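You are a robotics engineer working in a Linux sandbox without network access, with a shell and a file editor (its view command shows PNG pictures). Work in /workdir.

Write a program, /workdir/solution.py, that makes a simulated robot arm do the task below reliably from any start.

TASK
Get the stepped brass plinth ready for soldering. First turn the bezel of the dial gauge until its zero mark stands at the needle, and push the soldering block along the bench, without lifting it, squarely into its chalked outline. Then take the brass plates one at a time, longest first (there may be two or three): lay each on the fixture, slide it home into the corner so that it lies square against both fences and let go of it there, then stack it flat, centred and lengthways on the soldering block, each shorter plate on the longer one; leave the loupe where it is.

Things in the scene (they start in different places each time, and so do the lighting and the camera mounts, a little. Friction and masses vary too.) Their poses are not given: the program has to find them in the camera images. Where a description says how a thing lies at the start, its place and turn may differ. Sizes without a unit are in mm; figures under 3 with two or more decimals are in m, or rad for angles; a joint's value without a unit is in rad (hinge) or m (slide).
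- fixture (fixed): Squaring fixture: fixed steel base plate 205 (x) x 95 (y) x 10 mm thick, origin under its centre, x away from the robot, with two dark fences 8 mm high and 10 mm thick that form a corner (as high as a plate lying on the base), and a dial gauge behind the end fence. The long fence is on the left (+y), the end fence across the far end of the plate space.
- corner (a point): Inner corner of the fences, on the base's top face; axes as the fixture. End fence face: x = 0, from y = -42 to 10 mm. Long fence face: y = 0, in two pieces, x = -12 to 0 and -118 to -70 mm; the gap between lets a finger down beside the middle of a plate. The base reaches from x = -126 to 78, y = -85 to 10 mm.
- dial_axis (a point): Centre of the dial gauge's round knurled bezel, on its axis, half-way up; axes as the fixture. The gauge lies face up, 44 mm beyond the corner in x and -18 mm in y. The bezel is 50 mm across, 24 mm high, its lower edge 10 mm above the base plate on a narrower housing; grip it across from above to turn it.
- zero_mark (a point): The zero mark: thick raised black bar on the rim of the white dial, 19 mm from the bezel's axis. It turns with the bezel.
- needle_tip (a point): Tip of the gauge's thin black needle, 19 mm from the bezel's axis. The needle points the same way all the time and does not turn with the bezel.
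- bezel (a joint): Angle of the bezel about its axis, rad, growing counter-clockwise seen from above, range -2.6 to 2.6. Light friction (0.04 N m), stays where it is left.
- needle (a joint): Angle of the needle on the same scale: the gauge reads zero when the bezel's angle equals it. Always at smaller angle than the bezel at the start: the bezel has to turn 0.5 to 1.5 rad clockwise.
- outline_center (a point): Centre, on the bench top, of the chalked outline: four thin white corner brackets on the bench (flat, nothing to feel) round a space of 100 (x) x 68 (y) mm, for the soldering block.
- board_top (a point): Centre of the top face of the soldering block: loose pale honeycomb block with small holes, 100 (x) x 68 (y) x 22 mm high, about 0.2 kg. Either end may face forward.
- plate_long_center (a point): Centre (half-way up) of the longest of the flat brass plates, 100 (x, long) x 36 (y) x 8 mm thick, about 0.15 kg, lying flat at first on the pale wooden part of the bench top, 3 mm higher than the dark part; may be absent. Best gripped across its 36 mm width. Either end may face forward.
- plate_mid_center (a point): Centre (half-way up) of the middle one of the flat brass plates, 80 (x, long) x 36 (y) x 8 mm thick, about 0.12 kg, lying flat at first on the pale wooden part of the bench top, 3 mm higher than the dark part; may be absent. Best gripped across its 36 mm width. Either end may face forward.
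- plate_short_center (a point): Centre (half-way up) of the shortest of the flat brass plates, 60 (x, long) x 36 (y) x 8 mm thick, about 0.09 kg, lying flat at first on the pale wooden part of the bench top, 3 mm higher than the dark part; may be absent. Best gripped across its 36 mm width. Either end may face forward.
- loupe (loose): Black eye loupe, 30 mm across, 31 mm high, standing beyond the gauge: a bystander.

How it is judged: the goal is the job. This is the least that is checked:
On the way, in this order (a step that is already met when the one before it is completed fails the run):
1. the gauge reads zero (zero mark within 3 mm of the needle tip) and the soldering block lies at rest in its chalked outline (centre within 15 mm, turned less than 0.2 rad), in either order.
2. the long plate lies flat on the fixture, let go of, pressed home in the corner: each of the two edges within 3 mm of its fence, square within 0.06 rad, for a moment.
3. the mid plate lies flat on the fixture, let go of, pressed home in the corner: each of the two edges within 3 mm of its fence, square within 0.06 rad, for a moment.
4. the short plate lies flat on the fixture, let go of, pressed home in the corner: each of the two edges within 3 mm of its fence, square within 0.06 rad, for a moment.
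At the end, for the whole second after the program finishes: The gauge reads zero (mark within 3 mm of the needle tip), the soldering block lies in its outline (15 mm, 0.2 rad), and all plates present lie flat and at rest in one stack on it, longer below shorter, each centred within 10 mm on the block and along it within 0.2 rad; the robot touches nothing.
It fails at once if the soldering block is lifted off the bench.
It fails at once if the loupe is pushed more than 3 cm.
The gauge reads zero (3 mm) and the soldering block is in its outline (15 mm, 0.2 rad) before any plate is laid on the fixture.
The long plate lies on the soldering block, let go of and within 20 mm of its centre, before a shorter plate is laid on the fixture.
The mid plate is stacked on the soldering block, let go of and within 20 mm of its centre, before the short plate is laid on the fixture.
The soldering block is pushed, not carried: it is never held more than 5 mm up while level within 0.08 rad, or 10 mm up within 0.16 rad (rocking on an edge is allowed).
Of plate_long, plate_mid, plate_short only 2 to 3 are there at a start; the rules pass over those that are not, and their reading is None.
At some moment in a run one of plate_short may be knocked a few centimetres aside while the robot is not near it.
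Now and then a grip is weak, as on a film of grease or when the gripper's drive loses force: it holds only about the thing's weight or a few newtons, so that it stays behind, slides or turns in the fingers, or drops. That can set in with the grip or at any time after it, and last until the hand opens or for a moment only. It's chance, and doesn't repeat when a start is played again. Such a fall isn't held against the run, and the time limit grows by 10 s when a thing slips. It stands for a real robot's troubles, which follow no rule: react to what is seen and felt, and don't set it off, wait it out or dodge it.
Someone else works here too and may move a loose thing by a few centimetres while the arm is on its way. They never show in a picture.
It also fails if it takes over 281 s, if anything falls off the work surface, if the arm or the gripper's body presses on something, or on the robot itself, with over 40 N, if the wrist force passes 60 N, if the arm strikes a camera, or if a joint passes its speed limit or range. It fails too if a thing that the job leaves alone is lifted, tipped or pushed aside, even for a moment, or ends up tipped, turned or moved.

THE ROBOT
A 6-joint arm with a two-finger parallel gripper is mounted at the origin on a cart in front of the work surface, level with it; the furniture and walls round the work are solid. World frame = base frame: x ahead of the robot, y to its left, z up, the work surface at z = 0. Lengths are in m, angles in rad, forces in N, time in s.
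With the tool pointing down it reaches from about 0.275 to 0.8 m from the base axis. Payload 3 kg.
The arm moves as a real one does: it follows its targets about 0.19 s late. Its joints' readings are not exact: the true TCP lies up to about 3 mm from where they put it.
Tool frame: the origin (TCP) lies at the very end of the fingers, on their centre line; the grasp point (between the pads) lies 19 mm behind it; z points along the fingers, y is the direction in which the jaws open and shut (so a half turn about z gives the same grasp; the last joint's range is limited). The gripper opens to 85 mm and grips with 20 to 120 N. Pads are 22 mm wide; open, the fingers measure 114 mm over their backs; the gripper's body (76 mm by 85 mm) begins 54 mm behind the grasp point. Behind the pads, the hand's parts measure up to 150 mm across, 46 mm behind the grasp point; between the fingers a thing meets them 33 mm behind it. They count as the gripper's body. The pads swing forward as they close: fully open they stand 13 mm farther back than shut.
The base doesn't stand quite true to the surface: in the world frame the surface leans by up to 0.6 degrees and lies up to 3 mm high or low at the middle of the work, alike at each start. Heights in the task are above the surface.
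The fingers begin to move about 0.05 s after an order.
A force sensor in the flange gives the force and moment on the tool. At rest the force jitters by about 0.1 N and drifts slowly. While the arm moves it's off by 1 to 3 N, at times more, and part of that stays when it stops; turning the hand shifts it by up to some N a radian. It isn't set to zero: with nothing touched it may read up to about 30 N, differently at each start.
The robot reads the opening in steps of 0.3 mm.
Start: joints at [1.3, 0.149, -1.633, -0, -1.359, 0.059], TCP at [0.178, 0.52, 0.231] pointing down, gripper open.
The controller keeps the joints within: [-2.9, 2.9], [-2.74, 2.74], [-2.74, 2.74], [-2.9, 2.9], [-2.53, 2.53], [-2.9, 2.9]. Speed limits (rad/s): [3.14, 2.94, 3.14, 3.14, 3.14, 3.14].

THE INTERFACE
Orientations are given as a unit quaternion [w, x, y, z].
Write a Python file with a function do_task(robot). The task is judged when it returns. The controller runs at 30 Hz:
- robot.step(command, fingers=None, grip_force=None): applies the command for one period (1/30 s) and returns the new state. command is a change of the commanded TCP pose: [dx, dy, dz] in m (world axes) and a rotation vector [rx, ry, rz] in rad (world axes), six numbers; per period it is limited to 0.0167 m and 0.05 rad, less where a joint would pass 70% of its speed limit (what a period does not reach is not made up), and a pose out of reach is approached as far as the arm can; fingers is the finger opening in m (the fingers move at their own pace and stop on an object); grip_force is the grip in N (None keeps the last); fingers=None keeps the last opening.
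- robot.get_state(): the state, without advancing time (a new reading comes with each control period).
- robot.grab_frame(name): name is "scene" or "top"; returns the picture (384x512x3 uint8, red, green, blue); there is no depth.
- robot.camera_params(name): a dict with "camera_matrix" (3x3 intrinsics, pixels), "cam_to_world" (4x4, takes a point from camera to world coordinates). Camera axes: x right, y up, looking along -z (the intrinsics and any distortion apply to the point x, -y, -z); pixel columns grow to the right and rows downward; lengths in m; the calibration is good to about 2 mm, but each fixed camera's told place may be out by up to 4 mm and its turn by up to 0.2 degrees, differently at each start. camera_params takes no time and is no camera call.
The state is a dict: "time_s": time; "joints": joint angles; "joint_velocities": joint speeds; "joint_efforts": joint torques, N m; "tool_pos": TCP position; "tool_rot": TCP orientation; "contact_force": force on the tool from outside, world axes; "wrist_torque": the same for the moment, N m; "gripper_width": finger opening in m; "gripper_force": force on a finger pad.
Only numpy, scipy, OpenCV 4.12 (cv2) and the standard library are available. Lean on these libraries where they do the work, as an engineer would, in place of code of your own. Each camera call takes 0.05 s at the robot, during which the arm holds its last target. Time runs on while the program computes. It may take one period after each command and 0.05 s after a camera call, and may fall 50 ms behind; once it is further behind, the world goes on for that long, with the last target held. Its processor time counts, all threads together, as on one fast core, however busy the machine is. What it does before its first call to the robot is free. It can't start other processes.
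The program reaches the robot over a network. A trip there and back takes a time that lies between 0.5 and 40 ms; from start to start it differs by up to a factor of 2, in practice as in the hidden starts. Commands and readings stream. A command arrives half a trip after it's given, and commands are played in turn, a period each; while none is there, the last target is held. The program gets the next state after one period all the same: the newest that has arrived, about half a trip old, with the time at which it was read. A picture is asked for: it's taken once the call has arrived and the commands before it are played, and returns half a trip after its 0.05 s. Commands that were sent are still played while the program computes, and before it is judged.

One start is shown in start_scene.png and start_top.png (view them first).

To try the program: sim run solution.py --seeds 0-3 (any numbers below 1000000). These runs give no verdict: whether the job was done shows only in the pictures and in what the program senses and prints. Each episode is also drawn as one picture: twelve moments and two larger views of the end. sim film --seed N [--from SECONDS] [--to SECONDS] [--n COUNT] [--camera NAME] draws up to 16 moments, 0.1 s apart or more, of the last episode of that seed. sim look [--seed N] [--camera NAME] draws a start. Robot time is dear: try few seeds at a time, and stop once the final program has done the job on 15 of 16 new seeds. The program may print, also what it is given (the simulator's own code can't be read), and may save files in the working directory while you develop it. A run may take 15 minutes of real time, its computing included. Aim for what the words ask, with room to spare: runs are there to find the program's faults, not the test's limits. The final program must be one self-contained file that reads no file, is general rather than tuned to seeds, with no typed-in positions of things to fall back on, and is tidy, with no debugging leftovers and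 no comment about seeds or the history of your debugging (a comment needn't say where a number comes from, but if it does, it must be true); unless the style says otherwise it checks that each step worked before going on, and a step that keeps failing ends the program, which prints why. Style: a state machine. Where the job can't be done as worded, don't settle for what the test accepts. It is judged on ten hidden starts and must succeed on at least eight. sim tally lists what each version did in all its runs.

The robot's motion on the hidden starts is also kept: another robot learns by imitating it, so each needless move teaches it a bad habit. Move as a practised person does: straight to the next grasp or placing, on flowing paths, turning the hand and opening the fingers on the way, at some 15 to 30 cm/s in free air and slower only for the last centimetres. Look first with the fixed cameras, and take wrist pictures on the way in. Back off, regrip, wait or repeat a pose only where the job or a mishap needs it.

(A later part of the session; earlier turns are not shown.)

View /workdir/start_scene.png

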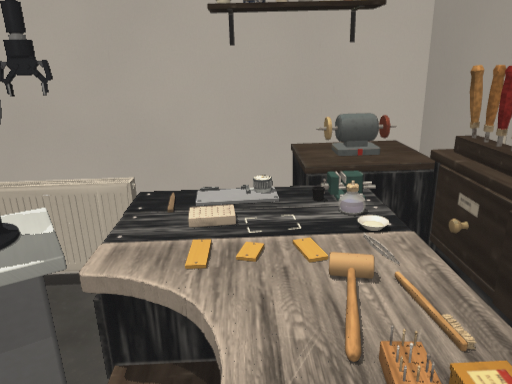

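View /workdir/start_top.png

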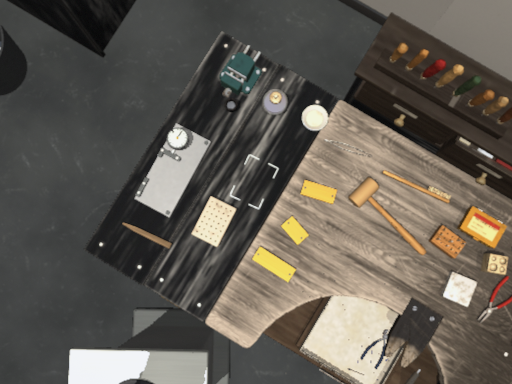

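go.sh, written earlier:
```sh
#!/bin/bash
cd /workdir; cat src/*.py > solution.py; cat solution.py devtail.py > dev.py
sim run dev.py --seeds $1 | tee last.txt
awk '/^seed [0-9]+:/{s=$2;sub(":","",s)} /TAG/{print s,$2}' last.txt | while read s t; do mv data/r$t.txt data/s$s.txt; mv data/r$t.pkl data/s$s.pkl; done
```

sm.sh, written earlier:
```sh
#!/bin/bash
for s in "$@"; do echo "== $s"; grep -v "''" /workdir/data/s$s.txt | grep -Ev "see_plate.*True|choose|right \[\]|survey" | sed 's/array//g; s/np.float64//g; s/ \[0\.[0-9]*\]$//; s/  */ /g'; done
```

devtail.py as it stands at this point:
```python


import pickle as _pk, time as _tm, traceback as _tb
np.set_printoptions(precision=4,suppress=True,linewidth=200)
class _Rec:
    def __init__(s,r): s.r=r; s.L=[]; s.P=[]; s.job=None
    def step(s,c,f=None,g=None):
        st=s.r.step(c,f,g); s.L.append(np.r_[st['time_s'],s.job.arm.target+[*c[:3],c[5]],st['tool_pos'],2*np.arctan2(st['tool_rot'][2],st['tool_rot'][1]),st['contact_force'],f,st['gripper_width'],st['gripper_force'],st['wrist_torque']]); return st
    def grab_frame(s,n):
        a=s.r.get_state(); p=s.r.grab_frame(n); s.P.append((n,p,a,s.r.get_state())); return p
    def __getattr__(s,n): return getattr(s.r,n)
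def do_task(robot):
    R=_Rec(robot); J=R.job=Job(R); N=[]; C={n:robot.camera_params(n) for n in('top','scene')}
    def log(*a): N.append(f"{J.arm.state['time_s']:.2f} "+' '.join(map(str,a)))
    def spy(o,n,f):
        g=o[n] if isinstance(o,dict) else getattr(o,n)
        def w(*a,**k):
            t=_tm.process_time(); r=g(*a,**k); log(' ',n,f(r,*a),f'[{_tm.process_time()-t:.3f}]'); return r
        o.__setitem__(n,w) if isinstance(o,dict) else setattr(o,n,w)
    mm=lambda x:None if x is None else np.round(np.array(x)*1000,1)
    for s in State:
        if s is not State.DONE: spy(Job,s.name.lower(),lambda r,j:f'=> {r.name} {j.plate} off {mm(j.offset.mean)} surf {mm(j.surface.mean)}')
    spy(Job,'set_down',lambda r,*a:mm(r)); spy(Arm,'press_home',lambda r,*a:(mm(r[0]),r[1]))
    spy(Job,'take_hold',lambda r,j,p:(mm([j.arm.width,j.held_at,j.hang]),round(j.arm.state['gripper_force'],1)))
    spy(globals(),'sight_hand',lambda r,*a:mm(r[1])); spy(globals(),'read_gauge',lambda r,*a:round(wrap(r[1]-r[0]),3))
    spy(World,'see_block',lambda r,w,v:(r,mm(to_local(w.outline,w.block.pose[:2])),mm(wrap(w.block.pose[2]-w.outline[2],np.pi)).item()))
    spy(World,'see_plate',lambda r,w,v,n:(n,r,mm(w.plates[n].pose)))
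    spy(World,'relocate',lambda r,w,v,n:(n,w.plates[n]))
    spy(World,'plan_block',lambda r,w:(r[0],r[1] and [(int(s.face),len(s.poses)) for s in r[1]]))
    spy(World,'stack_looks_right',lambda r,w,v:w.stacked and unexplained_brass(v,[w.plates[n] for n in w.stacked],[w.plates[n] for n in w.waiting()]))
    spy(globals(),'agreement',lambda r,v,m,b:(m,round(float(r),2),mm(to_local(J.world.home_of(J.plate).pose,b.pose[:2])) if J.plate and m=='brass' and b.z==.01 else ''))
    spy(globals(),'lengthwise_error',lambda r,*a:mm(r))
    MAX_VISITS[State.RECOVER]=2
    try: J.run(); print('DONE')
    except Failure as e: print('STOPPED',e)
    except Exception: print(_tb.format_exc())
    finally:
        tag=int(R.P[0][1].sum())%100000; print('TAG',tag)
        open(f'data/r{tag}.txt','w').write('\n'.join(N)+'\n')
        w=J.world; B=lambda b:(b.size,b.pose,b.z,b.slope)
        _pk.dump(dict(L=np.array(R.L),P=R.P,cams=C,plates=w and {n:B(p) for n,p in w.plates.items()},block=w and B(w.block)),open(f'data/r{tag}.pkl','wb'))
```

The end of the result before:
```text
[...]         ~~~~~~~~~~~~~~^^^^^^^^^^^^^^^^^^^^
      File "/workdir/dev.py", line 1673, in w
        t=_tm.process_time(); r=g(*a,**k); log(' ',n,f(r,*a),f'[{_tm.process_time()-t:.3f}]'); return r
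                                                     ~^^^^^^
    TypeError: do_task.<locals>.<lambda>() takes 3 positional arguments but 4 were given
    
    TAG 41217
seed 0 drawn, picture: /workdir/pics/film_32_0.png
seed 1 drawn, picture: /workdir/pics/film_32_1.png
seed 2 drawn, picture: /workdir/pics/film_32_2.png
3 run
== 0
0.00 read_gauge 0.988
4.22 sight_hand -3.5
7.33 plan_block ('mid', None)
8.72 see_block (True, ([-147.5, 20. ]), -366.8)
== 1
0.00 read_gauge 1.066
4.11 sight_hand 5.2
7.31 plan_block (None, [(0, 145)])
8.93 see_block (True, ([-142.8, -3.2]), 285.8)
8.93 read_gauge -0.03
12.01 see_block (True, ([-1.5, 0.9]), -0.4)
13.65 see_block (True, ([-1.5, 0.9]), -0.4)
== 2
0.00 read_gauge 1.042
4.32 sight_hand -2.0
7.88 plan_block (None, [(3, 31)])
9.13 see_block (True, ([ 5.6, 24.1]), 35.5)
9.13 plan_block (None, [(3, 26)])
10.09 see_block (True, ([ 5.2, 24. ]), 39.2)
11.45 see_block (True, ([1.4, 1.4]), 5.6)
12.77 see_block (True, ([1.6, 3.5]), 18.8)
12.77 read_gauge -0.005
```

```bash
cd /workdir; sed -i 's/lambda r,j,p:(mm/lambda r,j,*p:(mm/' devtail.py; wc -l src/*; ./go.sh 0-2; ./sm.sh 0 1 2 | grep -Ev "looks_right 0|see_block"
```

```text
  152 src/1_head.py
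  433 src/2_vision.py
  160 src/3_push.py
  256 src/4_arm.py
  321 src/5_world.py
  333 src/6_job.py
 1655 total
seed 0: ran (86.43 s, 2.0 s of it while the program computed)
  peaks (forces smoothed over 0.04 s; joint_speed as a share of its limit): {'wrist_N': 38.56, 'joint_speed': 0.53}; upsets: ['plate_short knocked at 48.3 s']
  printed:
    SQUARE_PLATE: the plate slipped out of the fingers
    SQUARE_PLATE: the mid plate is not home in the corner
    SQUARE_PLATE: the mid plate is not home in the corner
    SQUARE_PLATE: the short plate is not home in the corner
    DONE
    TAG 94481
seed 1: ran (36.01 s, 1.52 s of it while the program computed)
  peaks (forces smoothed over 0.04 s; joint_speed as a share of its limit): {'wrist_N': 37.6, 'joint_speed': 0.52}
  printed:
    SQUARE_PLATE: the long plate is not home in the corner
    SQUARE_PLATE: the long plate is not home in the corner
    SQUARE_PLATE: the long plate is not home in the corner
    STOPPED RECOVER keeps failing
    TAG 36376
seed 2: ran (35.58 s, 0.75 s of it while the program computed)
  peaks (forces smoothed over 0.04 s; joint_speed as a share of its limit): {'wrist_N': 25.02, 'joint_speed': 0.48}; upsets: ['solder_board was moved 19 mm at 3.9 s']
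  printed:
    DONE
    TAG 41217
seed 0 drawn, picture: /workdir/pics/film_35_0.png
seed 1 drawn, picture: /workdir/pics/film_35_1.png
seed 2 drawn, picture: /workdir/pics/film_35_2.png
3 run
== 0
0.00 read_gauge 0.988
4.20 sight_hand -3.5
7.30 plan_block ('mid', None)
10.77 take_hold (([34.7, -0.3, 0.7]), 39.9)
13.00 set_down 0.7
13.25 plan_block ('short', None)
16.48 take_hold (([34.7, -0.1, 0.6]), 39.9)
19.12 set_down -0.9
19.36 plan_block (None, [(0, 152)])
21.29 read_gauge 0.005
27.34 take_hold (([34.7, 5.3, 1.1]), 39.9)
30.12 take_hold (([34.7, 5.2, 1. ]), 39.9)
33.05 set_down -1.4
34.98 press_home (([0.2, 0. ]), ([ True, True]))
35.32 lengthwise_error -1.3
35.78 take_hold (([34.7, 4.1, 1. ]), 39.9)
38.23 set_down 0.0
38.48 lengthwise_error 1.1
42.03 take_hold (([34.7, 0.4, 1. ]), 39.5)
45.03 set_down -0.2
46.33 press_home (([1.7, 0.8]), ([ True, True]))
46.67 lengthwise_error -4.2
48.30 read_gauge 0.006
48.30 relocate ('mid', Box(size=(0.08, 0.036, 0.008), pose=([ 0.5669, -0.0583, -0.656 ]), z=0.01, slope=(0.0, 0.0)))
51.53 take_hold (([34.7, -1. , 0.7]), 39.9)
52.63 set_down -0.2
52.80 press_home (([7.1, 6.5]), ([False, False]))
54.73 read_gauge 0.005
54.73 relocate ('mid', Box(size=(0.08, 0.036, 0.008), pose=([ 0.5598, -0.0605, -0.6733]), z=0.01, slope=(0.0, 0.0)))
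57.88 take_hold (([34.7, -0.8, 0.7]), 39.9)
58.88 set_down -0.2
60.84 press_home (([ 0.5, -0.2]), ([ True, True]))
61.17 lengthwise_error -0.8
61.64 take_hold (([34.4, -2.1, 1.7]), 39.9)
64.06 set_down -0.1
64.31 lengthwise_error 1.4
67.72 take_hold (([34.7, -1.9, 1.1]), 39.9)
70.96 set_down -0.4
72.26 press_home (([ 0.4, -0.3]), ([ True, True]))
72.59 lengthwise_error inf
74.22 read_gauge 0.005
74.22 relocate ('short', Box(size=(0.06, 0.036, 0.008), pose=([ 0.5779, -0.0662, -0.6657]), z=0.01, slope=(0.0, 0.0)))
77.54 take_hold (([34.7, -2.7, 0.7]), 39.8)
79.54 set_down -0.0
80.94 press_home (([ 0. , -0.6]), ([ True, True]))
81.28 lengthwise_error -1.1
81.74 take_hold (([34.4, -3.6, 1.6]), 39.9)
84.16 set_down -0.2
84.40 lengthwise_error 0.8
== 1
0.00 read_gauge 1.066
4.02 sight_hand 5.5
7.22 plan_block (None, [(0, 145)])
8.83 read_gauge -0.03
15.49 take_hold (([34.7, 6.3, 0.7]), 39.8)
18.93 set_down -0.8
20.06 press_home (([1.1, 0.7]), ([ True, True]))
20.37 lengthwise_error inf
21.94 read_gauge -0.027
21.94 relocate ('long', Box(size=(0.1, 0.036, 0.008), pose=([ 0.5404, -0.025 , -0.3907]), z=0.01, slope=(0.0, 0.0)))
25.27 take_hold (([34.7, 5. , 0.7]), 39.9)
26.40 set_down -0.0
27.97 press_home (([1.5, 0.6]), ([ True, True]))
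28.28 lengthwise_error inf
29.87 read_gauge -0.028
29.87 relocate ('long', Box(size=(0.1, 0.036, 0.008), pose=([ 0.5404, -0.025 , -0.3913]), z=0.01, slope=(0.0, 0.0)))
33.12 take_hold (([34.7, 5.2, 0.7]), 39.9)
34.25 set_down -0.1
34.38 press_home (([6.8, 6.3]), ([False, False]))
== 2
0.00 read_gauge 1.042
4.27 sight_hand -2.0
7.83 plan_block (None, [(3, 31)])
9.08 plan_block (None, [(3, 26)])
12.72 read_gauge -0.005
14.68 take_hold (([34.7, 5.8, 0.8]), 39.9)
18.18 set_down -0.8
19.58 press_home (([0.6, 0.1]), ([ True, True]))
19.90 lengthwise_error -1.5
20.37 take_hold (([34.4, 4.4, 1.6]), 39.9)
22.68 set_down 2.4
22.93 lengthwise_error 2.5
25.98 take_hold (([34.7, -0.6, 0.8]), 39.7)
28.65 set_down -0.8
29.95 press_home (([0.6, 0.1]), ([ True, True]))
30.27 lengthwise_error -1.1
30.73 take_hold (([34.4, -2. , 1.2]), 39.9)
33.27 set_down -0.8
33.52 lengthwise_error 1.0
```

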